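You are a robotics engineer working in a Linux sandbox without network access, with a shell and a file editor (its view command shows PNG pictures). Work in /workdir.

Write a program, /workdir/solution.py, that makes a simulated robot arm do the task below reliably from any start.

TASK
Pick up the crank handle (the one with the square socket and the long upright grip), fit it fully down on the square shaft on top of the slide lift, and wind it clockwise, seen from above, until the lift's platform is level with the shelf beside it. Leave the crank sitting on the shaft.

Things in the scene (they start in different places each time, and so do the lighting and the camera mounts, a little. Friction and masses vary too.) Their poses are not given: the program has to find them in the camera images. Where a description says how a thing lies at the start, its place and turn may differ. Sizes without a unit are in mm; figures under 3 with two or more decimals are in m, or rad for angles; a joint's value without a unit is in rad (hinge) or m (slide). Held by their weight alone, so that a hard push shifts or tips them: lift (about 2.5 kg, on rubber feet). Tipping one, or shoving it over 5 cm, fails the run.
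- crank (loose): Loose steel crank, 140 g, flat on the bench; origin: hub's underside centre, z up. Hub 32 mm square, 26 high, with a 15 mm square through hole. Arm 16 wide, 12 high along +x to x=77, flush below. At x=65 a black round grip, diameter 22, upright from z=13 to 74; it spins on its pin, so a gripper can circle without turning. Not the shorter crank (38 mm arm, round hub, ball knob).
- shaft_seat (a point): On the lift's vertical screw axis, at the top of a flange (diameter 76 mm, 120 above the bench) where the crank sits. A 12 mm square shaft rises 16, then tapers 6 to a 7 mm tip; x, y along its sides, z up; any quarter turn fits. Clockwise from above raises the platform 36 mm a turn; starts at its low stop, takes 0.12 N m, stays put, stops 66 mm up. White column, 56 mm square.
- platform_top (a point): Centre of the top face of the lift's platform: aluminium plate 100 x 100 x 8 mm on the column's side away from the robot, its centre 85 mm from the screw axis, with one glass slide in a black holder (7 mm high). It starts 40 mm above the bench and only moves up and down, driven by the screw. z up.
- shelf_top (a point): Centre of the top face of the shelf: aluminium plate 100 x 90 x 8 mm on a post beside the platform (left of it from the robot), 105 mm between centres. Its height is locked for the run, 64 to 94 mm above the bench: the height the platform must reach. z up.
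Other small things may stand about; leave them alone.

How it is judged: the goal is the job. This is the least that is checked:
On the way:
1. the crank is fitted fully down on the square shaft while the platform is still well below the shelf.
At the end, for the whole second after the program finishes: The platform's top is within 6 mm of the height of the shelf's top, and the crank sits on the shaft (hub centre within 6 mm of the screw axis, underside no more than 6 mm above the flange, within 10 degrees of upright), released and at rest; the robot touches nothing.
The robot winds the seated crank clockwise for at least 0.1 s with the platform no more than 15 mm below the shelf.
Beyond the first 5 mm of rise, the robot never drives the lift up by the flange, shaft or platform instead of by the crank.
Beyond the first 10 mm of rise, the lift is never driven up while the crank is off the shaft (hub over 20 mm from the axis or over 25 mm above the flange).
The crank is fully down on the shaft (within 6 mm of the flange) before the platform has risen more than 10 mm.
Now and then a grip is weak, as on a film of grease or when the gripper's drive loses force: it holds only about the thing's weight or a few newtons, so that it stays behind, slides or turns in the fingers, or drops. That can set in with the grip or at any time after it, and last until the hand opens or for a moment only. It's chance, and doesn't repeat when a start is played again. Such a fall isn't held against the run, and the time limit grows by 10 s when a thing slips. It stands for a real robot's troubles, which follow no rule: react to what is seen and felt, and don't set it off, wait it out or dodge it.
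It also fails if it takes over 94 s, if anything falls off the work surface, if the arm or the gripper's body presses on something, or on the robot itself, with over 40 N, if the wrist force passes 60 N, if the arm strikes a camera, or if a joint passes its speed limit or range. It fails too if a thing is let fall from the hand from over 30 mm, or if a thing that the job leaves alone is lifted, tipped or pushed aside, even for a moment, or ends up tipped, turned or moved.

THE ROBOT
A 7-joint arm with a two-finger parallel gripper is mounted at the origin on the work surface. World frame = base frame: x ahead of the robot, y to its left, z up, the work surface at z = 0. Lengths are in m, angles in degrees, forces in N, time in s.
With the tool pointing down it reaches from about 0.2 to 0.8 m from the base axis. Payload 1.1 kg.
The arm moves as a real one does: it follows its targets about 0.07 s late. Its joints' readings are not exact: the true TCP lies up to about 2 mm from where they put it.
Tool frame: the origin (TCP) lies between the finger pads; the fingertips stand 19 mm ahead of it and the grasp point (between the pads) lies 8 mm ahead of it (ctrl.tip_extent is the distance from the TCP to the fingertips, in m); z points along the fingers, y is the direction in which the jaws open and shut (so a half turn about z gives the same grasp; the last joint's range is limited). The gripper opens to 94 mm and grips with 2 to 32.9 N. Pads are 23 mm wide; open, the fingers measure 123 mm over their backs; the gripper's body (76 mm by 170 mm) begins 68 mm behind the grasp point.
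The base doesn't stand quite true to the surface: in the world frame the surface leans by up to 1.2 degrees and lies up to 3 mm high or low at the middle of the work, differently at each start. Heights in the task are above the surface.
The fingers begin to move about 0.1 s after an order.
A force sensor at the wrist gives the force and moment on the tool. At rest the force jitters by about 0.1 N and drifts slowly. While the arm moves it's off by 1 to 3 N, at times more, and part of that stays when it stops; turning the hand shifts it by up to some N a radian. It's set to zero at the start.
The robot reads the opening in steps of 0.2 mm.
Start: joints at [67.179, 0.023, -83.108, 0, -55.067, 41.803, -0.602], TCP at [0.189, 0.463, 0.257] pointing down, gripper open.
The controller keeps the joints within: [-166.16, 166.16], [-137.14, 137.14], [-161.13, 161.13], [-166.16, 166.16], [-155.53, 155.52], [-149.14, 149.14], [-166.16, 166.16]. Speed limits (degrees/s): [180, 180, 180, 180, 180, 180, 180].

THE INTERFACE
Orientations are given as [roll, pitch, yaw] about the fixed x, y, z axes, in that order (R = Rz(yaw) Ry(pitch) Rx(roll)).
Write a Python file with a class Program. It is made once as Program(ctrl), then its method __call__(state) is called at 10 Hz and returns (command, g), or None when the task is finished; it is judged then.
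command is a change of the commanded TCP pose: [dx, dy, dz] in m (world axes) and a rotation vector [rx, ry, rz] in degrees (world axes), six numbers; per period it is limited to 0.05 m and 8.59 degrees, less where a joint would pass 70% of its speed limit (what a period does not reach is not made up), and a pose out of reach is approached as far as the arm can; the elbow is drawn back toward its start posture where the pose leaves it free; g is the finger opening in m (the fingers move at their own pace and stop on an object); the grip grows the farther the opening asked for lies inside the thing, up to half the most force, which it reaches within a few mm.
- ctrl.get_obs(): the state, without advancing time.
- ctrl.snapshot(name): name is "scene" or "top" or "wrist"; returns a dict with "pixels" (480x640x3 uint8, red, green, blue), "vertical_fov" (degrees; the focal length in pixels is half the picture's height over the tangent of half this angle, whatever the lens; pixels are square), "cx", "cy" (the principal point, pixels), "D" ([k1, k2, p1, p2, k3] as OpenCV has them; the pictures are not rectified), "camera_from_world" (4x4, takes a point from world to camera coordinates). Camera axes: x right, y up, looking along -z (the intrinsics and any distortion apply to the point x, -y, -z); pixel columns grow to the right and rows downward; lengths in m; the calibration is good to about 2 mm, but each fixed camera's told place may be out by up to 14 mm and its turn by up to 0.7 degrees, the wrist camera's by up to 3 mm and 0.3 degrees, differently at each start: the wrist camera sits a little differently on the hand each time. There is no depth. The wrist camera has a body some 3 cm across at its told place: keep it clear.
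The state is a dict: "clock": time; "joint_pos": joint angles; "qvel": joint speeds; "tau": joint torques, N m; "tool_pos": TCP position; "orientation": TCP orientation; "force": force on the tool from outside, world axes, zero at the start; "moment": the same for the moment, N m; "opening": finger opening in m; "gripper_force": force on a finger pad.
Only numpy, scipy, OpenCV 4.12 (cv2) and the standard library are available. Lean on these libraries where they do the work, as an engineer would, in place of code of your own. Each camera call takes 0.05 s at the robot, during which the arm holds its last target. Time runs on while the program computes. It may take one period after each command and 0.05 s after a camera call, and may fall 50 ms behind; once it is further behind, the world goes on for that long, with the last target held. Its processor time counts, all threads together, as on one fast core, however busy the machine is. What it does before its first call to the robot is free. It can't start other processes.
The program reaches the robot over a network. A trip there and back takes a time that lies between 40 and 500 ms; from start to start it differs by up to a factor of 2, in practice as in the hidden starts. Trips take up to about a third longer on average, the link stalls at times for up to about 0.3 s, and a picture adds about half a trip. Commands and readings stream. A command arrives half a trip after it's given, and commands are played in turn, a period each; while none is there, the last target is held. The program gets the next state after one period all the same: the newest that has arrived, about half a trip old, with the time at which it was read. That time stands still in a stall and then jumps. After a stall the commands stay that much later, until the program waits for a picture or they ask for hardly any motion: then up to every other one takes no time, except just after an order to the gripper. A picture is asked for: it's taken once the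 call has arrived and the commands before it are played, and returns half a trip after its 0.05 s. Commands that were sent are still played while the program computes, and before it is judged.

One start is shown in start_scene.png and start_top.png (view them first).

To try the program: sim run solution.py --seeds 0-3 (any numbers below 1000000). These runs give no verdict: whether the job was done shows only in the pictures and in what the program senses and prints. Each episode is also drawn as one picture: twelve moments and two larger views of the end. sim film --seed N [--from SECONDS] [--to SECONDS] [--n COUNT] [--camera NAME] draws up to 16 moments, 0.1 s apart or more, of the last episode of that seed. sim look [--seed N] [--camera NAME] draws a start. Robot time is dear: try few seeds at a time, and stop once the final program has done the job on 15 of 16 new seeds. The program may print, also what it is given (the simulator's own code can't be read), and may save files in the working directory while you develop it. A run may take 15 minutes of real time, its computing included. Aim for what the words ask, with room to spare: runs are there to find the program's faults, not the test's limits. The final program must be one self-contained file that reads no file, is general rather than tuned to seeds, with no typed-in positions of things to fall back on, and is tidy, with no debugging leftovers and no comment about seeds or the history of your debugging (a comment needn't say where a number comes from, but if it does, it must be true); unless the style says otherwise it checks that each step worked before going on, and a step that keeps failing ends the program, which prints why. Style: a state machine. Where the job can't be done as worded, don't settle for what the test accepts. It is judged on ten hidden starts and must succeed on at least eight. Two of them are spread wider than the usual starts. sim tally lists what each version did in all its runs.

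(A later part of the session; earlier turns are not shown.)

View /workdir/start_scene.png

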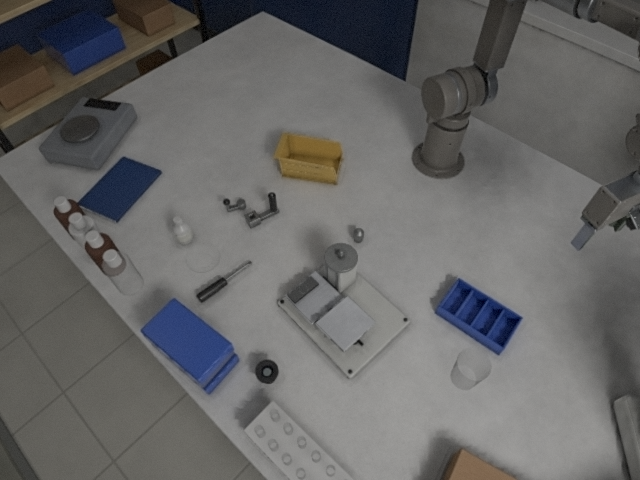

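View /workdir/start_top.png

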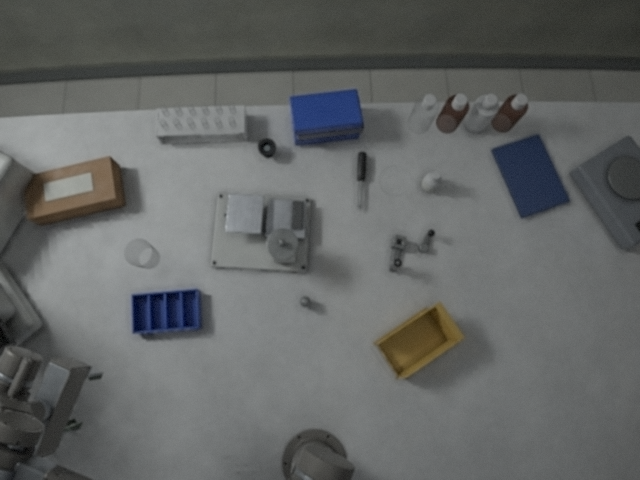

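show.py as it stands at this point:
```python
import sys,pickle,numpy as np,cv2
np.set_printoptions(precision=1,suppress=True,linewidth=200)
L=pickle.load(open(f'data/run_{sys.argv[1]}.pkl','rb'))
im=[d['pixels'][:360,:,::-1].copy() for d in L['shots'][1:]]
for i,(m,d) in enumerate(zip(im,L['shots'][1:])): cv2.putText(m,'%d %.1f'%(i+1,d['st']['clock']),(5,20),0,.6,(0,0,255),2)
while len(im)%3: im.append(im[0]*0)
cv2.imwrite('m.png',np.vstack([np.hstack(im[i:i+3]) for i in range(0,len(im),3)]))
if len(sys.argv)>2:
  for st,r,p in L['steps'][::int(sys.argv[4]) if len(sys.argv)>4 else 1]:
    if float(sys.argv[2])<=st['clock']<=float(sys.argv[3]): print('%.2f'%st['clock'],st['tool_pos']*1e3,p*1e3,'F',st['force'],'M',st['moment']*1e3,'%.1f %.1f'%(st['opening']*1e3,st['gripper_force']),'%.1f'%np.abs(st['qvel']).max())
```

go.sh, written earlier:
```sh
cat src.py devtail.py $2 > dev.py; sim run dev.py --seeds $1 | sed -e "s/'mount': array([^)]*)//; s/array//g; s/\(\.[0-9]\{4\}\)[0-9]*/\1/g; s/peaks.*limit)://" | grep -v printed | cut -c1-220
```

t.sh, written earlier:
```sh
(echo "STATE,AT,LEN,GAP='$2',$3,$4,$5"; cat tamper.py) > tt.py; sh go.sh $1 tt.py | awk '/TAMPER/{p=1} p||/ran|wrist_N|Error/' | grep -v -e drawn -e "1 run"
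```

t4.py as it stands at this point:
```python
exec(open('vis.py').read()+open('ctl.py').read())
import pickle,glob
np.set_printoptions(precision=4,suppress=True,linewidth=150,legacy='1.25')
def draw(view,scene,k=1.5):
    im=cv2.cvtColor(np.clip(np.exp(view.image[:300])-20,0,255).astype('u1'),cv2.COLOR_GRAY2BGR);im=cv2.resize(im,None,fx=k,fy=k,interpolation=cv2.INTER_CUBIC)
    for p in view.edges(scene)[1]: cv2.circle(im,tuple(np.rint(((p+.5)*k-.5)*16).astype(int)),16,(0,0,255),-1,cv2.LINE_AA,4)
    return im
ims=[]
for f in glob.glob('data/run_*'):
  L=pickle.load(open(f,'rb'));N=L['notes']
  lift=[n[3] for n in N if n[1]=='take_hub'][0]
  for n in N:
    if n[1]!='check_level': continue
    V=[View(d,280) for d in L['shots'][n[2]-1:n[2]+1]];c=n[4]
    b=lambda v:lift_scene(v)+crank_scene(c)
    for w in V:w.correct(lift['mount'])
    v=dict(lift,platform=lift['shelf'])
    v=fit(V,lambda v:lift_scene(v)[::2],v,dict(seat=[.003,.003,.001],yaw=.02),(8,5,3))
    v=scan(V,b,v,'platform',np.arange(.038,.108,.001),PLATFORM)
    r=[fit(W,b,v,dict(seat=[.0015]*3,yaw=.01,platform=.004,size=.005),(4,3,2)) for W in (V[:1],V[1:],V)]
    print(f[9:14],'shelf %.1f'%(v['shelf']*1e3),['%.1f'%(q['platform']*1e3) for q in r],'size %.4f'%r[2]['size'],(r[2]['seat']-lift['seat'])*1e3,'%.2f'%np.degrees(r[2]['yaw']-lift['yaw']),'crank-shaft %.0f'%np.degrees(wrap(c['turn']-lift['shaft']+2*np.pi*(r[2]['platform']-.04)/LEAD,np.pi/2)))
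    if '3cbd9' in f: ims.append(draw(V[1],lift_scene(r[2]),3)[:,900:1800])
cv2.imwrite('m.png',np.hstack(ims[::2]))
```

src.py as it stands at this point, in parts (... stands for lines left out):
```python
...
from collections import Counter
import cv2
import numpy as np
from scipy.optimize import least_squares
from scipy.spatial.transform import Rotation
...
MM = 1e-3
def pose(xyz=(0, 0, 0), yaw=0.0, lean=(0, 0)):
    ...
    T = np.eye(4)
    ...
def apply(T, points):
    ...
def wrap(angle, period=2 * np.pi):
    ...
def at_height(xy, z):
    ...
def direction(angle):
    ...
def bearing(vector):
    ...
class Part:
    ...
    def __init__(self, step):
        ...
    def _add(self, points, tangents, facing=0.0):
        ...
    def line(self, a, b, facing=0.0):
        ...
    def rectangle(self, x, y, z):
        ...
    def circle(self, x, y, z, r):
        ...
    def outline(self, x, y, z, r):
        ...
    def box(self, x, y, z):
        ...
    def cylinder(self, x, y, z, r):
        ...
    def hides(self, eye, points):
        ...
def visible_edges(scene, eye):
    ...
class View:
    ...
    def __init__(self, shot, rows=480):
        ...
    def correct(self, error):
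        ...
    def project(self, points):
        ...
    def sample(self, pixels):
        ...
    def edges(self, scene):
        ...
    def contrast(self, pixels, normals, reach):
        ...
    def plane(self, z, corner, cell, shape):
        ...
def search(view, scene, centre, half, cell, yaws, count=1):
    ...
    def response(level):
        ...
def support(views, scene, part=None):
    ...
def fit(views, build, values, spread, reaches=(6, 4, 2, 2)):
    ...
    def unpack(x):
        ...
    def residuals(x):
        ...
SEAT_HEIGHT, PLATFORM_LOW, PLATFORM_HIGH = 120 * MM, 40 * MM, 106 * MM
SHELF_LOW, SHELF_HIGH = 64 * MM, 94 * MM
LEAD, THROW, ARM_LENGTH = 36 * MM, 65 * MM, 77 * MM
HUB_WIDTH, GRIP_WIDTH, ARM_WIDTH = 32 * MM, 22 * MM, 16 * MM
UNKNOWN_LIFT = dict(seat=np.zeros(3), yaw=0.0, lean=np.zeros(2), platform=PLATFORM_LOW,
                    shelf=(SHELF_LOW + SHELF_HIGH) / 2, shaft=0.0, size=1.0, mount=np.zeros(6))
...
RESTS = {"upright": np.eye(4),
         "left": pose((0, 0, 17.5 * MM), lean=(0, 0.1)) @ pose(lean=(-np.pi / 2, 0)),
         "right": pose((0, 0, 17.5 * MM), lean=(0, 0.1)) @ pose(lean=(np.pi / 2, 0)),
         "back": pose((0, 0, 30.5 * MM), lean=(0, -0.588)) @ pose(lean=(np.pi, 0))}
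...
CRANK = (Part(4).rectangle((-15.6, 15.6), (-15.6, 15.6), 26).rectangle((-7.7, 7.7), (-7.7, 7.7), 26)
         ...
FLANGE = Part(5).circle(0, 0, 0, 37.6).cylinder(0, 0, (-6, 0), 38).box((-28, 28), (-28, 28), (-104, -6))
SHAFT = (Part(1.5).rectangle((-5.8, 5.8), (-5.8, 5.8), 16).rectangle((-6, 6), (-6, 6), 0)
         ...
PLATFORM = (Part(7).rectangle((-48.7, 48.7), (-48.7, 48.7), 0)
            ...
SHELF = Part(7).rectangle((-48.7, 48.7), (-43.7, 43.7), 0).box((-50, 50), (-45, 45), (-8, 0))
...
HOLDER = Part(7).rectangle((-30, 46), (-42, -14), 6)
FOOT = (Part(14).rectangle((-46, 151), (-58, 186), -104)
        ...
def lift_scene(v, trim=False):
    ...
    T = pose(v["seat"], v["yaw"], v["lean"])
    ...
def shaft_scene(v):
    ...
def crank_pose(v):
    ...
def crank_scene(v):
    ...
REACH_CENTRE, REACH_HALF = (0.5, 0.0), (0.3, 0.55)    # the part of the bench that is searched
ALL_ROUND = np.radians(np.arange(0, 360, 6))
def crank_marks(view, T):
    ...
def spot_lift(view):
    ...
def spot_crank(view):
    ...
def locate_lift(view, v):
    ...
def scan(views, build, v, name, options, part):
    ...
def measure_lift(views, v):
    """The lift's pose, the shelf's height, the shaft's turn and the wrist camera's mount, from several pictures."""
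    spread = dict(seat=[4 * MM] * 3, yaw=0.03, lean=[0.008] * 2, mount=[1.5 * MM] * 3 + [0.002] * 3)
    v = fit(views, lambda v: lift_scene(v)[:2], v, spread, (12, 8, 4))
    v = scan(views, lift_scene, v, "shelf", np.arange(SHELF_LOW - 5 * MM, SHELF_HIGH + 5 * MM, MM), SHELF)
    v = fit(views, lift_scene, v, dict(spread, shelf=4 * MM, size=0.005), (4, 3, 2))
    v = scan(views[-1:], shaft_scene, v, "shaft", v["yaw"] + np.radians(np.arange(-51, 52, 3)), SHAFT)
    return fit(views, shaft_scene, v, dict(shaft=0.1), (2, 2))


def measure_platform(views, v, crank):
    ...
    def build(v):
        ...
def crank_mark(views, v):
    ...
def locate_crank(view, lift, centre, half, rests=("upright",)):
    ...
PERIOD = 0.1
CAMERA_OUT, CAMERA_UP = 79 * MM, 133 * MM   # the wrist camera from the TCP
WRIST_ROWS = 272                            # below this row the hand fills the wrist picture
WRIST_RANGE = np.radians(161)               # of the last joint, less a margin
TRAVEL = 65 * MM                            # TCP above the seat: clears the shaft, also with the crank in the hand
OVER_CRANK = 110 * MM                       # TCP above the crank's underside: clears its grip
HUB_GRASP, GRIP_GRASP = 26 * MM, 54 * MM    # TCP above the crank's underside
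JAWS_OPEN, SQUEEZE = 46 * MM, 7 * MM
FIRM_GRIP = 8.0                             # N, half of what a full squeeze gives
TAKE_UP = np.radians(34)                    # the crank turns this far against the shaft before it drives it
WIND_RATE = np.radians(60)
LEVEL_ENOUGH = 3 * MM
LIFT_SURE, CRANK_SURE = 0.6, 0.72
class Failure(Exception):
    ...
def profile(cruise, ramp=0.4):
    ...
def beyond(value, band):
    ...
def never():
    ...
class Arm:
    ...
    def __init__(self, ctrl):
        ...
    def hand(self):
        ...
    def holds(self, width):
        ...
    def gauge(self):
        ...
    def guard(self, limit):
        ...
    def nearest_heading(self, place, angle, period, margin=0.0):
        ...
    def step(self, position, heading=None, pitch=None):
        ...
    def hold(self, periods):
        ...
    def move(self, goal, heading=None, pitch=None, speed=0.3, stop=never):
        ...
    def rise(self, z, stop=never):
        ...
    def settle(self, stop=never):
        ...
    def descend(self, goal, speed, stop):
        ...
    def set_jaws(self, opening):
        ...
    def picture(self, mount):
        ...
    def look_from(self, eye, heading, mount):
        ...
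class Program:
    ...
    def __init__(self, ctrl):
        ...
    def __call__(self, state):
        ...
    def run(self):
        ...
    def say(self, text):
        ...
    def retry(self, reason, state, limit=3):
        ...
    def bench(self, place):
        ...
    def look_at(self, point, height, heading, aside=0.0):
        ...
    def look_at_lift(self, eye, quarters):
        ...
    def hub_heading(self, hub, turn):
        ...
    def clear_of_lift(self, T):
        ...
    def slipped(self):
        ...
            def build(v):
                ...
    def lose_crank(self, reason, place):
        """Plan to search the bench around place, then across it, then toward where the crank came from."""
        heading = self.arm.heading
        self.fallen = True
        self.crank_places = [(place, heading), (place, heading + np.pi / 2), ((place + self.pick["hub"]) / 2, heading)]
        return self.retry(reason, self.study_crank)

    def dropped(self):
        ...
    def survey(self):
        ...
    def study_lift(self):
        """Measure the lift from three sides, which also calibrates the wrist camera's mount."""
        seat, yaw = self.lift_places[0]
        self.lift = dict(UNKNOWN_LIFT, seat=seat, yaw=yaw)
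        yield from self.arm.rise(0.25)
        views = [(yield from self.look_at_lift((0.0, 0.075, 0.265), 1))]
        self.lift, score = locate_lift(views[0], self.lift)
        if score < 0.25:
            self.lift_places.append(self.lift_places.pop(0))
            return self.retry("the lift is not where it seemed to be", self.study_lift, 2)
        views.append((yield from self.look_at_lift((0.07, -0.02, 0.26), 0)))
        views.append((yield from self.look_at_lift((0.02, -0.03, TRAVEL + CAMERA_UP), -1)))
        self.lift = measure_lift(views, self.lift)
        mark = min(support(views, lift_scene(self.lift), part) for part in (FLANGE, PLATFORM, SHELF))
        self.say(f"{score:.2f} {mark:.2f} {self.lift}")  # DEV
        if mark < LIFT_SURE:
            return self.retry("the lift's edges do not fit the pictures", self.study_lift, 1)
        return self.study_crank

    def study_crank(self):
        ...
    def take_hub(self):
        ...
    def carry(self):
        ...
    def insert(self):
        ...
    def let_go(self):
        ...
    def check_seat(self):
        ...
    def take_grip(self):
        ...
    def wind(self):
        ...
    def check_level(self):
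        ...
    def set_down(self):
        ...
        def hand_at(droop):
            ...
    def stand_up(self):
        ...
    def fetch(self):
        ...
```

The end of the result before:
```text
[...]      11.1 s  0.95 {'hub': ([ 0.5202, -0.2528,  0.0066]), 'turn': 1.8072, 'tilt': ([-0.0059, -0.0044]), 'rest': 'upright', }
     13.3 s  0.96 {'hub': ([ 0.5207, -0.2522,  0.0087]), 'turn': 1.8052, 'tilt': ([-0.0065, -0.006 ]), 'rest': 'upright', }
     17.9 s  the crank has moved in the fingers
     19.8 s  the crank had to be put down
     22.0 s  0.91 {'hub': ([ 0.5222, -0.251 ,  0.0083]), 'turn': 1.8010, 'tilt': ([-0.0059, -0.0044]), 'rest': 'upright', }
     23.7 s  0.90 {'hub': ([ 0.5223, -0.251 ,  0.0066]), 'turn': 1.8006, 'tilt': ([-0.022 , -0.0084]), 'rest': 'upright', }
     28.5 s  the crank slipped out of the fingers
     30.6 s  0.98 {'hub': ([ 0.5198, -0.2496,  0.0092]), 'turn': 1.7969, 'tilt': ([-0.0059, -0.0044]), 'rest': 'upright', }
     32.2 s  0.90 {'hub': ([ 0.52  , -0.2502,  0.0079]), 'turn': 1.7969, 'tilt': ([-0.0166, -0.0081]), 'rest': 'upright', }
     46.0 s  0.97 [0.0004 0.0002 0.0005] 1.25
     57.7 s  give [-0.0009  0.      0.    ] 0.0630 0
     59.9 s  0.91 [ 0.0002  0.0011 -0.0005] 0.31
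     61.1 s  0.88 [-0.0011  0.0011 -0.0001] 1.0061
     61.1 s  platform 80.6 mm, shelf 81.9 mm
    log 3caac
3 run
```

```bash
cd /workdir; python3 -c "
import pickle,cv2,numpy as np
R=[]
for k in ('e2a83','3caac','a4988','df3df'):
  L=pickle.load(open(f'data/run_{k}.pkl','rb'));R.append(np.hstack([L['shots'][i]['pixels'][:,:,::-1] for i in (5,6,7)]))
cv2.imwrite('m.png',np.vstack(R))"; sim film --seed 22 --from 15.5 --to 20 --n 4; sim film --seed 23 --from 15 --to 29 --n 12
```

View /workdir/m.png

```text
picture: /workdir/pics/part_3_22.png
picture: /workdir/pics/part_4_23.png
```

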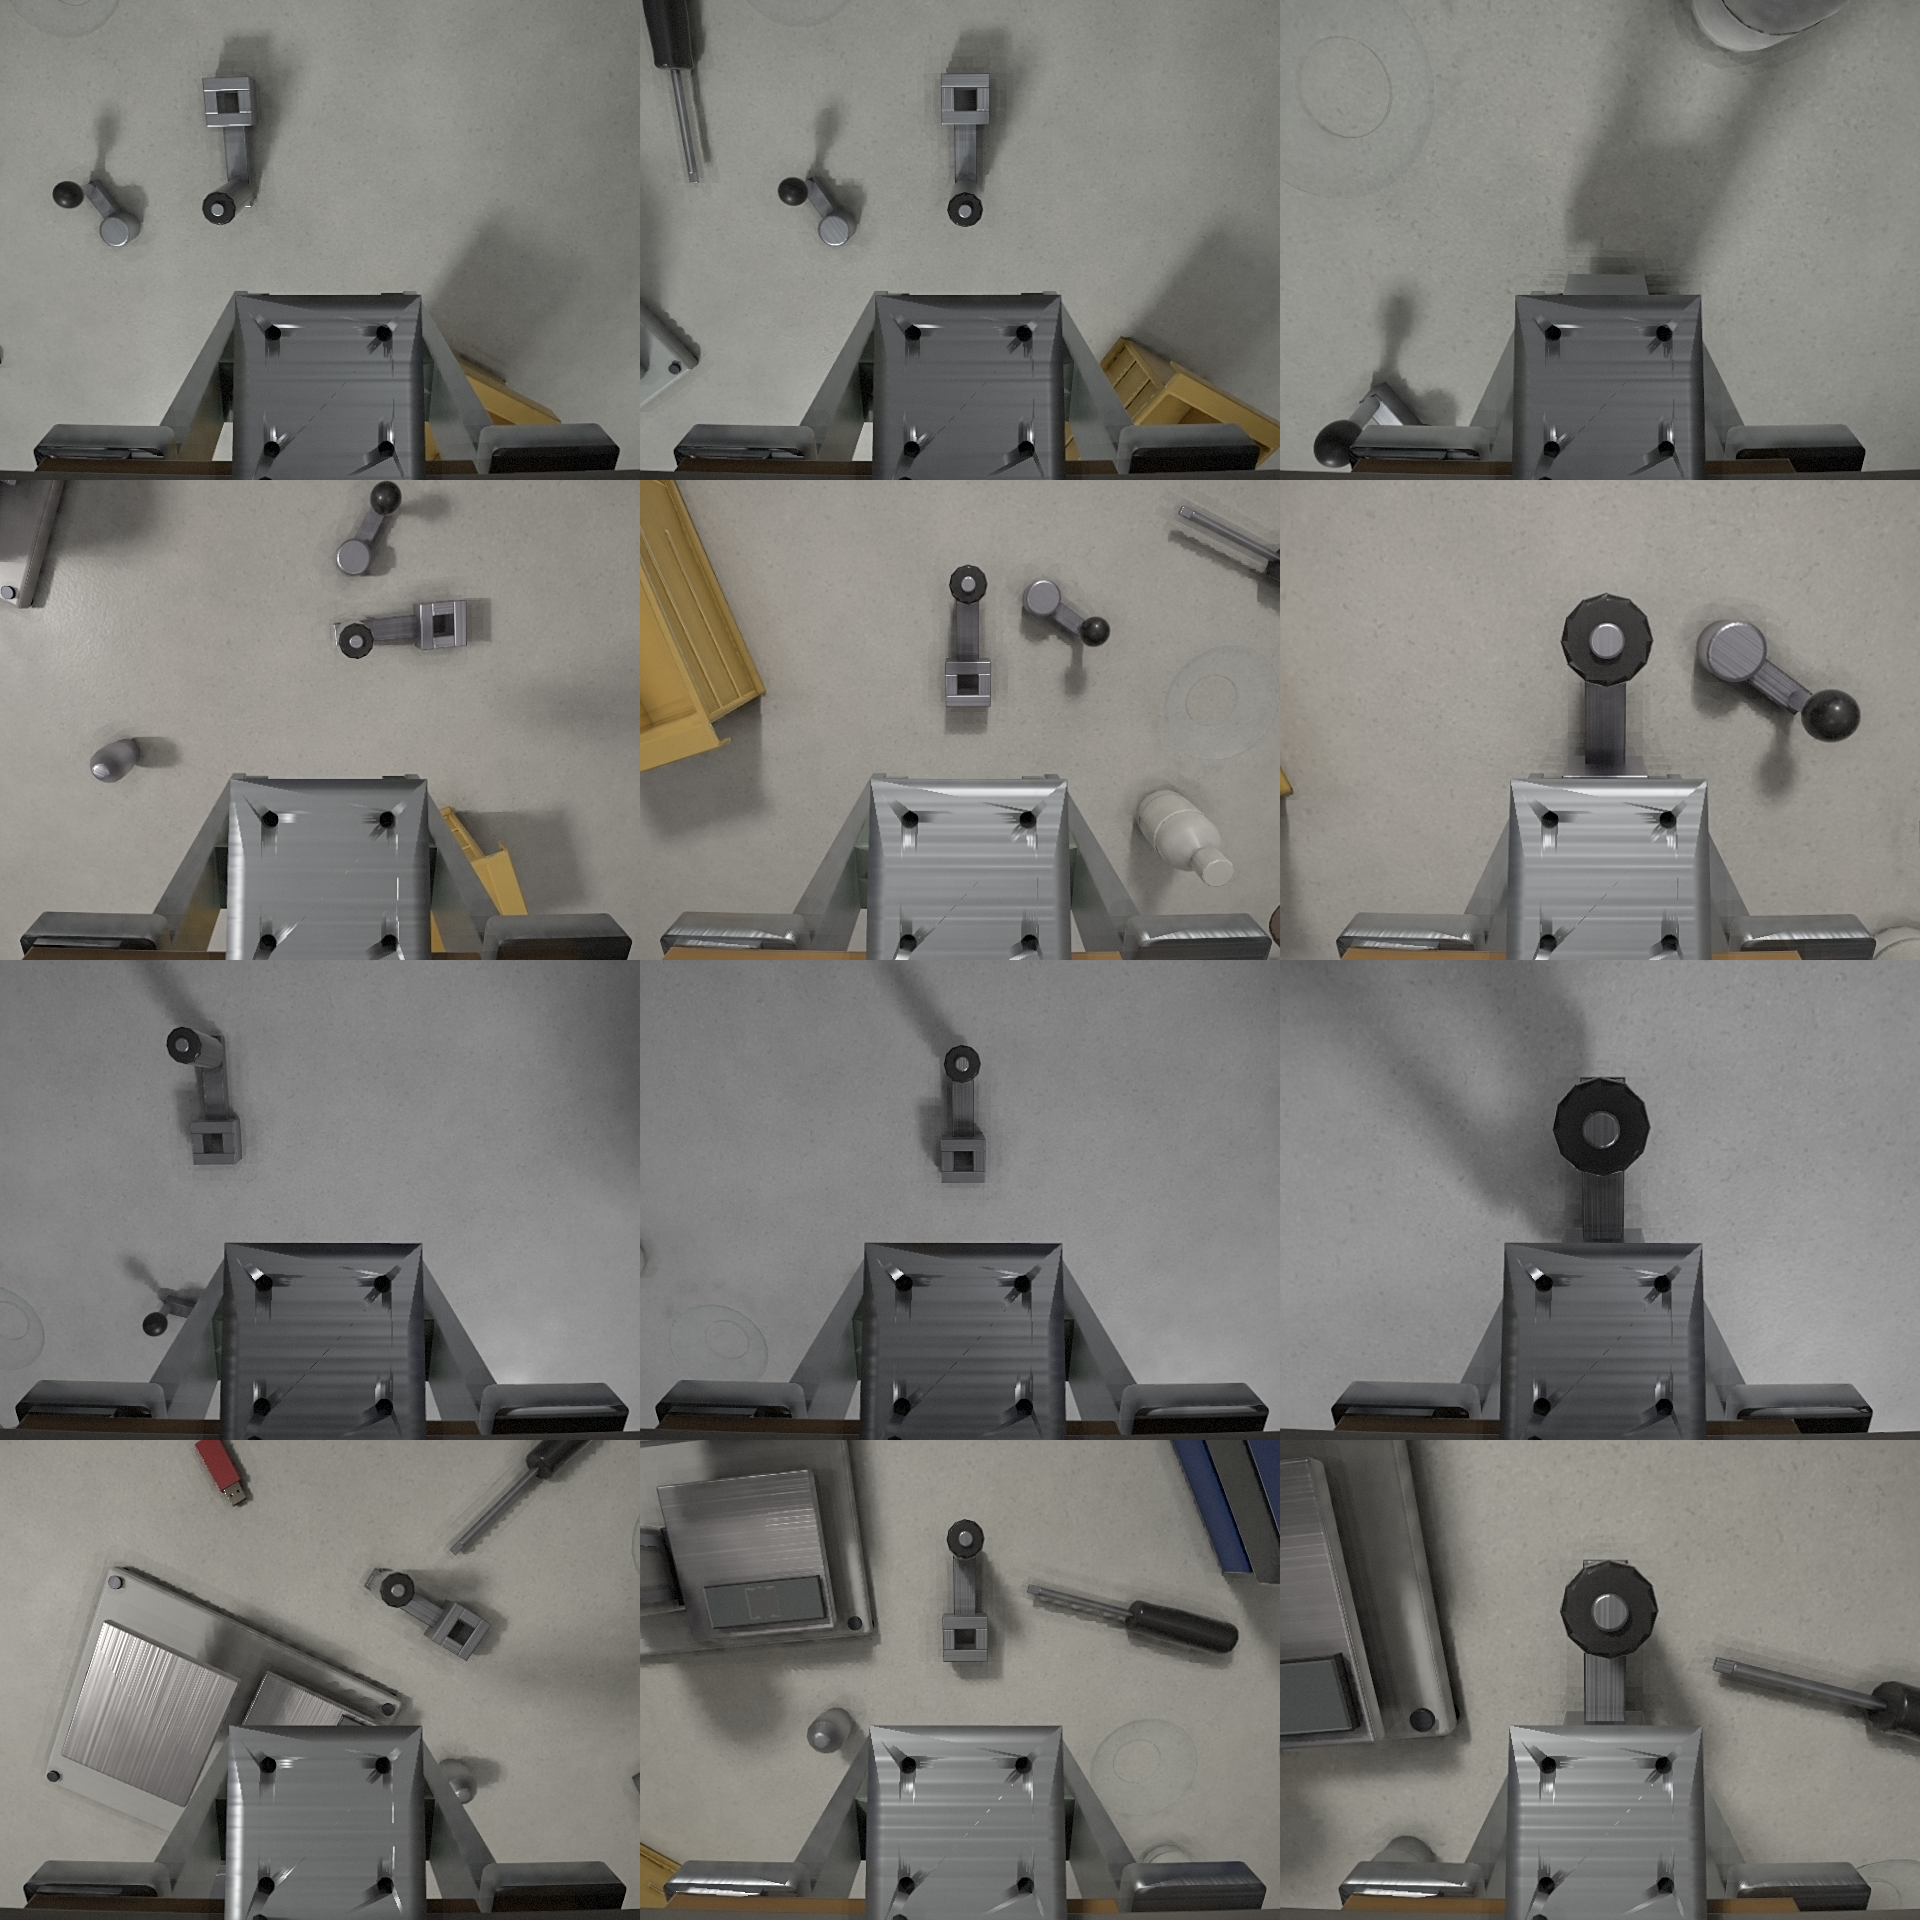

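```bash
cd /workdir; cat > tf.py <<'E'

_Q = Program
class Program(_Q):
    first = True
    def carry(s):
        if s.first:
            s.first = False; s.held[0, 3] += .008
        return (yield from super().carry())
E
sh go.sh 11 tf.py | awk '/carry/{p=1} p||/ran|wrist_N/'; sh t.sh 10 carry 16 12 .0322
cat > t5.py <<'E'
exec(open('src.py').read())
import pickle,glob
np.set_printoptions(precision=2,suppress=True,linewidth=150,legacy='1.25')
for f in glob.glob('data/run_*'):
  L=pickle.load(open(f,'rb'));N=L['notes']
  n=[n for n in N if n[1]=='study_crank'][0];v=n[3]
  V=[View(d,272) for d in L['shots'][n[2]-3:n[2]]]
  for w in V:w.correct(v['mount'])
  A=np.arange(-45,45,3);o=[]
  for W in (V[-1:],V):
    m=np.array([support(W,shaft_scene(dict(v,shaft=v['yaw']+np.radians(a)))) for a in A]);o.append('%d %.2f/%.2f'%(A[m.argmax()],m.max(),m[abs(A)>12].max()))
  H=np.arange(.059,.099,.001);m=np.array([support(V,lift_scene(dict(v,shelf=h)),SHELF) for h in H])
  w=View(L['shots'][0]);c=search(w,[(CRANK,np.eye(4))],at_height(REACH_CENTRE,0),REACH_HALF,.0025,ALL_ROUND,20)
  hub=[n for n in N if n[1]=='take_hub'][0][4];mid=hub['hub']+.032*direction(hub['turn'])
  e=[np.linalg.norm((p-mid)[:2])*1e3 for p,_ in spot_crank(w)];l=spot_lift(w)[0]
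  print(f[9:14],o,'shelf %.1f scan %.0f %.2f/%.2f'%(v['shelf']*1e3,H[m.argmax()]*1e3,m.max(),m[abs(H-v['shelf'])>.006].max()),np.round(e),'lift err %.0f %.1f'%(np.linalg.norm((l[0]-v['seat'])[:2])*1e3,np.degrees(l[1]-v['yaw'])))
E
python3 t5.py
```

```text
seed 11: ran (50.58 s, 1.82 s of it while the program computed)
   {'wrist_N': 16.76, 'joint_speed': 0.54}
      8.2 s  study_crank
     16.2 s  carry
     17.3 s  the crank slipped out of the fingers
     17.3 s  study_crank
     19.6 s  0.88 {'hub': ([ 0.5385, -0.1634, -0.004 ]), 'turn': 3.0643, 'tilt': ([-0.0013, -0.0093]), 'rest': 'upright', }
     21.5 s  0.91 {'hub': ([ 0.5394, -0.1635, -0.0031]), 'turn': 3.0714, 'tilt': ([-0.0092, -0.0132]), 'rest': 'upright', }
     21.5 s  take_hub
     25.8 s  carry
     30.9 s  insert
     33.0 s  let_go
     33.5 s  check_seat
     35.7 s  0.99 [ 0.0009 -0.0007 -0.0008] 2.76
     35.7 s  take_grip
     38.3 s  wind
     44.5 s  give [-0.0017  0.0017 -0.0013] 0.0638 1
     45.1 s  check_seat
     46.7 s  0.90 [ 0.001  -0.0002 -0.0009] 4.42
     46.7 s  check_level
     49.0 s  0.87 [ 0.0017 -0.0008  0.0009] 1.0060
     49.0 s  platform 65.9 mm, shelf 66.4 mm
     49.0 s  done
    log d1467
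seed 11 drawn, picture: /workdir/pics/film_49_11.png
1 run
seed 10: ran (75.29 s, 2.38 s of it while the program computed)
   {'wrist_N': 11.09, 'joint_speed': 0.47}
      9.0 s  study_crank
    TAMPER [ 0.4345 -0.2145  0.1775]
     21.9 s  the crank slipped out of the fingers
     21.9 s  study_crank
     23.8 s  0.86 {'hub': ([ 0.4008, -0.2037, -0.001 ]), 'turn': 0.0246, 'tilt': ([0.0172, 0.0171]), 'rest': 'right', }
     26.6 s  0.88 {'hub': ([ 0.4019, -0.2036, -0.0005]), 'turn': 0.0300, 'tilt': ([ 0.0067, -0.0034]), 'rest': 'right', }
     26.6 s  stand_up
     37.5 s  the crank had fallen over
     37.5 s  study_crank
     38.9 s  0.99 {'hub': ([ 0.4015, -0.1907, -0.001 ]), 'turn': 6.2048, 'tilt': ([0.0172, 0.0171]), 'rest': 'upright', }
     41.7 s  0.96 {'hub': ([ 0.4016, -0.1912,  0.002 ]), 'turn': 6.2040, 'tilt': ([0.0158, 0.0169]), 'rest': 'upright', }
     41.7 s  take_hub
     46.1 s  carry
     47.2 s  hand [ 0.0007  0.0005 -0.0027] 0.010 0.97 16.3786
     50.2 s  hand [ 0.0008  0.0005 -0.0017] 0.014 0.97 16.3785
     52.2 s  hand [ 0.001   0.0006 -0.0018] 0.008 0.98 16.3786
     52.2 s  insert
     54.5 s  let_go
     55.1 s  check_seat
     57.1 s  0.94 [ 0.0009 -0.0011 -0.0008] 5.97
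     57.1 s  take_grip
     60.4 s  wind
     68.6 s  give [-0.0004 -0.0003 -0.0009] 0.0623 0
     69.3 s  check_seat
     71.2 s  0.99 [-0.0017  0.0014 -0.0008] 5.29
     71.2 s  check_level
     73.7 s  0.89 [-0.0016  0.0011  0.0007] 1.0074
     73.7 s  platform 77.1 mm, shelf 78.3 mm
     73.7 s  done
    log 506ed
87c6b ['-3 0.87/0.71', '0 0.84/0.72'] shelf 92.8 scan 94 0.89/0.55 [  5.  26. 888. 210.] lift err 6 -0.2
b25b8 ['9 0.85/0.78', '-3 0.88/0.81'] shelf 81.6 scan 82 0.90/0.70 [ 12. 275. 354.  11.] lift err 12 0.1
df3df ['-3 0.89/0.81', '0 0.89/0.81'] shelf 81.9 scan 82 0.93/0.65 [ 16. 631. 148. 617.] lift err 15 1.0
0e03e ['-3 0.87/0.75', '-3 0.86/0.74'] shelf 80.5 scan 80 0.95/0.69 [  4. 309.  63. 242.] lift err 6 -0.2
d1467 ['3 0.88/0.77', '3 0.83/0.75'] shelf 66.4 scan 67 0.92/0.74 [ 17.  23. 258. 250.] lift err 19 0.7
3caac ['-3 0.88/0.76', '0 0.87/0.76'] shelf 81.9 scan 83 0.92/0.67 [ 11.  22. 374. 305.] lift err 13 0.1
a1d32 ['0 0.78/0.63', '-3 0.83/0.72'] shelf 81.7 scan 82 0.90/0.61 [ 14. 502. 199.  19.] lift err 13 0.7
506ed ['-6 0.84/0.75', '-3 0.85/0.77'] shelf 78.3 scan 78 0.87/0.65 [  4. 336. 321. 244.] lift err 3 1.1
a4988 ['-6 0.83/0.75', '0 0.84/0.75'] shelf 69.0 scan 70 0.86/0.64 [ 23. 599. 607.  52.] lift err 19 0.2
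17887 ['-3 0.81/0.71', '-3 0.85/0.75'] shelf 64.7 scan 64 0.92/0.66 [  7. 244. 216. 219.] lift err 3 0.7
cfb2d ['6 0.85/0.75', '0 0.83/0.74'] shelf 88.6 scan 88 0.91/0.65 [ 10.  67. 242.  65.] lift err 5 -0.8
3cbd9 ['-3 0.89/0.76', '0 0.90/0.79'] shelf 65.0 scan 66 0.95/0.66 [  8.  29. 226.  32.] lift err 9 -0.7
27dc6 ['-3 0.83/0.68', '-3 0.86/0.73'] shelf 66.2 scan 67 0.93/0.74 [ 15. 270.  13.  26.] lift err 14 -1.2
e2a83 ['3 0.86/0.74', '0 0.84/0.74'] shelf 76.7 scan 77 0.89/0.63 [  8. 309. 327. 210.] lift err 5 -0.9
9d9ef ['0 0.78/0.66', '0 0.82/0.69'] shelf 74.6 scan 74 0.88/0.62 [ 10.  10. 184. 194.] lift err 4 -0.6
dc4df ['0 0.91/0.75', '3 0.87/0.74'] shelf 73.9 scan 75 0.90/0.66 [ 26.  36. 191. 212.] lift err 21 0.1
979af ['0 0.83/0.74', '0 0.82/0.74'] shelf 80.6 scan 80 0.87/0.62 [ 12.   2. 200. 260.] lift err 14 -2.0
fdd7d ['3 0.86/0.75', '-3 0.87/0.76'] shelf 70.9 scan 71 0.90/0.65 [  3.   7. 258. 268.] lift err 1 0.5
81fa1 ['-3 0.71/0.59', '0 0.75/0.62'] shelf 85.4 scan 85 0.90/0.61 [ 12. 520. 833.  15.] lift err 13 -0.9
```

```bash
cd /workdir; sed -i 's/scan(views\[-1:\], shaft_scene/scan(views, shaft_scene/' src.py; cat > tf.py <<'E'

_Q = Program
class Program(_Q):
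    first = True
    def carry(s):
        if s.first: s.held[0, 3] += .008
        return (yield from super().carry())
    def insert(s):
        s.first = False
        return (yield from super().insert())
E
sh go.sh 11 tf.py | awk '/carry/{p=1} p||/ran|wrist_N/'; sh t.sh 10 carry 16 8 .03202
```

```text
seed 11: ran (73.33 s, 2.38 s of it while the program computed)
   {'wrist_N': 18.27, 'joint_speed': 0.54}
      8.1 s  study_crank
     15.9 s  carry
     16.9 s  the crank slipped out of the fingers
     16.9 s  study_crank
     19.2 s  0.89 {'hub': ([ 0.5392, -0.1646, -0.004 ]), 'turn': 3.0595, 'tilt': ([-0.0001, -0.0089]), 'rest': 'upright', }
     20.8 s  0.91 {'hub': ([ 0.5395, -0.1645, -0.0024]), 'turn': 3.0670, 'tilt': ([-0.0076, -0.0053]), 'rest': 'upright', }
     20.8 s  take_hub
     25.0 s  carry
     30.2 s  insert
     31.5 s  the crank does not go down on the shaft
     31.5 s  set_down
     39.3 s  the crank had to be put down
     39.3 s  study_crank
     41.9 s  0.90 {'hub': ([ 0.5423, -0.1656, -0.003 ]), 'turn': 3.0463, 'tilt': ([-0.0001, -0.0089]), 'rest': 'upright', }
     44.1 s  0.90 {'hub': ([ 0.5425, -0.1659, -0.0021]), 'turn': 3.0503, 'tilt': ([-0.0104, -0.0051]), 'rest': 'upright', }
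     44.1 s  take_hub
     48.4 s  carry
     53.6 s  insert
     55.8 s  let_go
     56.3 s  check_seat
     58.5 s  0.99 [ 0.0011 -0.0013 -0.0007] 2.76
     58.5 s  take_grip
     61.0 s  wind
     67.2 s  give [-0.0016  0.0015 -0.0017] 0.0637 2
     67.8 s  check_seat
     69.4 s  0.92 [ 0.0009 -0.0001 -0.001 ] 4.45
     69.4 s  check_level
     71.7 s  0.88 [ 0.0016 -0.0008  0.0008] 1.0067
     71.7 s  platform 66.2 mm, shelf 66.5 mm
     71.7 s  done
    log d1467
seed 11 drawn, picture: /workdir/pics/film_51_11.png
1 run
seed 10: ran (77.47 s, 2.81 s of it while the program computed)
   {'wrist_N': 19.27, 'joint_speed': 0.5}
      9.1 s  study_crank
    TAMPER [ 0.4346 -0.2143  0.1774]
     22.1 s  the crank slipped out of the fingers
     22.1 s  study_crank
     24.1 s  0.47 {'hub': ([ 0.6147,  0.0466, -0.0068]), 'turn': 1.2940, 'tilt': ([0.0184, 0.0166]), 'rest': 'back', }
     24.1 s  the crank is not where it seemed to be
     24.1 s  study_crank
     27.0 s  0.85 {'hub': ([ 0.3504, -0.1658, -0.0032]), 'turn': 3.3785, 'tilt': ([0.0184, 0.0166]), 'rest': 'left', }
     29.8 s  0.85 {'hub': ([ 0.3506, -0.166 , -0.0013]), 'turn': 3.3819, 'tilt': ([0.017 , 0.0499]), 'rest': 'left', }
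     29.8 s  stand_up
     40.7 s  the crank had fallen over
     40.7 s  study_crank
     42.1 s  0.99 {'hub': ([ 0.3476, -0.1459,  0.001 ]), 'turn': 3.4625, 'tilt': ([0.0184, 0.0166]), 'rest': 'upright', }
     44.8 s  0.96 {'hub': ([ 0.3479, -0.1464,  0.0037]), 'turn': 3.4695, 'tilt': ([0.0092, 0.0133]), 'rest': 'upright', }
     44.8 s  take_hub
     49.2 s  carry
     50.3 s  hand [-0.0004  0.0002 -0.0035] 0.005 0.85 16.3951
     53.3 s  hand [-0.0001  0.0001 -0.002 ] 0.005 0.94 16.3950
     55.2 s  hand [-0.0003  0.     -0.0023] 0.006 0.91 16.3952
     55.2 s  insert
     57.5 s  let_go
     58.2 s  check_seat
     60.3 s  0.98 [ 0.0001 -0.0005 -0.0009] 4.42
     60.3 s  take_grip
     63.6 s  wind
     71.8 s  give [-0.0025 -0.0008 -0.0007] 0.0635 -0
     72.5 s  check_seat
     74.5 s  0.93 [-0.0032  0.0001 -0.0003] 3.77
     74.5 s  check_level
     75.8 s  0.89 [-0.003  -0.0002  0.0017] 1.0066
     75.8 s  platform 76.9 mm, shelf 78.3 mm
     75.8 s  done
    log 506ed
```

```bash
cd /workdir; python3 show.py d1467 15.3 17.2; echo; python3 show.py 27dc6 31.5 33.2; echo; python3 show.py 3caac 16.5 18;echo; python3 show.py 3caac 27 28.6; sim film --seed 11 --from 15.7 --to 17.2 --n 16 --camera wrist
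```

```text
15.30 [ 541.5 -164.3   24.9] [ 541.1 -165.8   23.5] F [-0.3  0.2  0.4] M [ 1.1 13.5 -2.2] 45.9 0.0 0.7
15.40 [ 541.5 -164.3   24.3] [ 541.1 -165.8   23.5] F [-0.3  0.2  0.3] M [  8.4  18.1 -10.9] 45.9 0.0 0.2
15.49 [ 541.6 -164.3   24.3] [ 541.1 -165.8   23.5] F [-0.3  0.3  0.4] M [ 5.6 20.7 -3.8] 45.9 0.0 0.1
15.60 [ 541.6 -164.4   24.3] [ 541.1 -165.8   23.5] F [-0.3  0.4  0.5] M [ 0.1 23.9 -5.2] 45.9 0.0 0.1
15.70 [ 541.6 -164.4   24.3] [ 541.1 -165.8   23.5] F [-0.3  0.3  0.6] M [ 8.2 11.4 -5.8] 36.4 0.0 0.1
15.80 [ 541.6 -164.4   24.3] [ 541.1 -165.8   23.5] F [-0.2  0.3  0.8] M [-21.1  17.2   8.7] 31.9 16.4 0.2
15.90 [ 541.6 -164.4   24.3] [ 541.1 -165.8   26.9] F [-0.2  0.1  0.8] M [-25.7  12.8  -3.4] 31.9 16.4 0.0
15.99 [ 541.5 -164.6   24.3] [ 541.1 -165.8   33.5] F [-0.1  0.4  0.2] M [ 22.2   1.9 -10.3] 31.9 9.7 0.2
16.10 [ 541.5 -164.7   24.3] [ 541.1 -165.8   40.2] F [-0.2  0.6  0.1] M [29.8  2.8 -9.6] 31.9 9.6 0.1
16.20 [ 541.5 -164.7   24.3] [ 541.1 -165.8   43.5] F [-0.1  0.4  0.2] M [25.1 -8.1  0.2] 31.9 9.6 0.1
16.30 [ 541.  -164.5   24.3] [ 541.1 -165.8   43.5] F [ 0.6 -0.7 -0.1] M [-43.1 -98.5   3.5] 31.9 9.6 3.9
16.39 [ 537.2 -163.3   27.1] [ 541.1 -165.8   43.5] F [ 0.1  1.1 -1.2] M [ 7.  48.1 -4.7] 31.9 9.6 5.4
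16.50 [ 538.3 -163.6   36. ] [ 541.1 -165.8   47.5] F [-1.1 -0.2 -0.4] M [-0.5 21.2 -0.9] 31.9 9.6 5.3
16.96 [ 540.8 -165.5   43.7] [ 541.1 -165.8   55.4] F [-0.3  0.1  0. ] M [11.6 15.1 -2.3] 24.9 0.0 0.1
17.07 [ 540.8 -165.5   43.7] [ 541.1 -165.8   67.3] F [-0.5  0.1  0.1] M [11.4  8.6 -8.4] 24.9 0.0 0.1
17.17 [ 540.6 -165.5   44.8] [ 541.1 -165.8   83.2] F [-0.2 -0.8 -0.1] M [15.  14.5 -6.9] 24.9 0.0 2.4

31.59 [516.3 -88.9  29.3] [516.1 -89.4  28.5] F [0.7 0.2 0.1] M [ 1.8 -9.3  2.8] 45.9 0.0 0.1
31.68 [516.3 -88.9  29.3] [516.1 -89.4  28.5] F [0.8 0.2 0.2] M [10.4  9.3 -9.6] 45.9 0.0 0.1
31.78 [516.3 -88.9  29.3] [516.1 -89.4  28.5] F [0.7 0.2 0.1] M [ 3.1 -1.3 -3.1] 42.8 0.0 0.2
31.87 [516.3 -88.9  29.3] [516.1 -89.4  28.5] F [ 0.4 -0.5  0.9] M [-39.1  12.9  -3.6] 31.9 16.4 0.2
32.00 [516.3 -88.9  29.3] [516.1 -89.4  31.9] F [0.7 0.2 0.4] M [15.6 16.7  1. ] 31.9 16.4 0.1
32.08 [516.3 -88.9  29.3] [516.1 -89.4  38.5] F [0.8 0.1 0.2] M [12.8 -1.   3.2] 31.9 9.0 0.2
32.20 [516.3 -88.9  29.3] [516.1 -89.4  45.2] F [0.9 0.2 0.4] M [20.   7.4  1.5] 31.9 7.9 0.2
32.29 [516.3 -88.9  29.3] [516.1 -89.4  48.5] F [0.7 0.2 0.4] M [27.4  3.7 -4.5] 31.9 7.9 0.1
32.38 [516.3 -88.9  29.3] [516.1 -89.4  48.5] F [0.7 0.2 0.4] M [35.8  4.4  0.4] 31.9 7.9 0.2
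32.48 [516.3 -88.9  29.3] [516.1 -89.4  48.5] F [ 1.6  0.1 -0.3] M [ 15.4 -73.9 -22.5] 31.9 7.9 1.5
32.59 [513.3 -88.4  31.5] [516.1 -89.4  52.1] F [ 1.3  1.  -0.5] M [ 6.  -8.2 -3.2] 31.9 7.9 5.3

16.52 [ 520.8 -251.8   35.5] [ 520.4 -252.8   34.7] F [-0.3  0.6  0. ] M [ -0.5 -18.2  30.5] 45.9 0.0 0.1
16.62 [ 520.9 -251.8   35.5] [ 520.4 -252.8   34.7] F [-0.2  0.7  0. ] M [-20.3   1.4  24.9] 45.9 0.0 0.1
16.72 [ 520.9 -251.8   35.5] [ 520.4 -252.8   34.7] F [-0.3  0.7 -0.1] M [-3.9 -9.3 28.5] 45.9 0.0 0.1
16.82 [ 521.  -251.8   35.5] [ 520.4 -252.8   34.7] F [ 2.2  0.5 -0.3] M [-50.4  22.3   9.4] 32.1 1.1 7.6
16.92 [ 520.9 -251.8   35.5] [ 520.4 -252.8   38. ] F [-0.2  0.8  0.1] M [  4.1 -36.8  25.7] 31.9 16.4 0.1
17.02 [ 520.9 -251.8   35.5] [ 520.4 -252.8   44.7] F [-0.2  0.8 -0.1] M [ -6.9 -41.6  23.1] 31.9 16.4 0.1
17.12 [ 520.9 -251.8   35.5] [ 520.4 -252.8   51.4] F [-0.2  0.8  0. ] M [ -3.3 -50.1  20.1] 31.9 16.4 0.1
17.20 [ 520.9 -251.8   35.5] [ 520.4 -252.8   54.7] F [-0.2  0.8 -0. ] M [-10.7 -42.   23.5] 31.9 16.4 0.1
17.32 [ 519.5 -251.1   35.7] [ 520.4 -252.8   54.7] F [ 0.   1.1 -2.3] M [-33.  -35.3  21.5] 31.9 16.4 5.8
17.42 [ 516.5 -249.6   39.6] [ 520.4 -252.8   54.7] F [ 0.2  0.6 -1.8] M [ 0.  32.7 10.2] 31.9 16.4 5.5
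17.50 [ 518.  -250.3   46.9] [ 520.2 -251.9   54.4] F [-0.6 -0.1 -1.6] M [-36.  -13.1  47.1] 31.9 16.4 5.1
17.96 [ 520.2 -251.4   54.5] [ 519.9 -250.2   53.8] F [-0.6  0.5 -1.3] M [-38.1 -13.2  22.4] 31.9 16.5 0.2

27.07 [ 522.3 -250.7   33.3] [ 522.  -251.3   32.6] F [-0.7  1.2 -0.3] M [-12.1   1.3  37.6] 45.9 0.0 0.8
27.16 [ 522.1 -251.1   33.3] [ 522.  -251.3   32.6] F [-0.8  0.9  0.2] M [-15.   -9.   39.1] 45.9 0.0 0.3
27.27 [ 522.1 -251.2   33.3] [ 522.  -251.3   32.6] F [-0.7  1.  -0. ] M [-8.9 -4.8 47.6] 45.9 0.0 0.1
27.37 [ 522.2 -251.2   33.3] [ 522.  -251.3   32.6] F [ 0.5  1.1 -0.3] M [ -26.8 -166.8   38.5] 33.5 0.2 1.4
27.48 [ 522.2 -251.3   33.3] [ 522.  -251.3   32.6] F [-0.6  0.9  0.3] M [-13.8 -20.4  36.2] 31.9 16.4 0.1
27.57 [ 522.2 -251.3   33.3] [ 522.  -251.3   35.9] F [-1.   1.2  0.2] M [ 21.7 -25.2  29.9] 31.9 9.2 0.1
27.68 [ 522.2 -251.3   33.3] [ 522.  -251.3   42.6] F [-0.8  0.9  0.1] M [  7.4 -22.2  23.7] 32.1 3.6 0.1
27.77 [ 522.2 -251.3   33.3] [ 522.  -251.3   49.2] F [-0.8  0.9  0.2] M [  7.9 -16.6  37.3] 32.1 3.6 0.1
27.88 [ 522.2 -251.3   33.3] [ 522.  -251.3   52.6] F [-0.8  0.9  0.1] M [ 17.  -15.3  18. ] 32.1 3.6 0.1
27.95 [ 521.7 -251.    33.3] [ 522.  -251.3   52.6] F [ 0.1  0.7 -0.5] M [ -60.1 -121.7   26.1] 32.1 3.6 4.0
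28.06 [ 518.  -249.2   37.1] [ 522.  -251.3   52.6] F [-0.3  0.3 -1.7] M [  4.3 -12.4  25.9] 32.1 3.6 5.3
28.18 [ 519.9 -250.1   47. ] [ 522.  -251.3   56.5] F [-0.3  1.3 -1.1] M [-17.7  16.6  22.9] 31.9 3.6 4.6
picture: /workdir/pics/part_5_11.png
```

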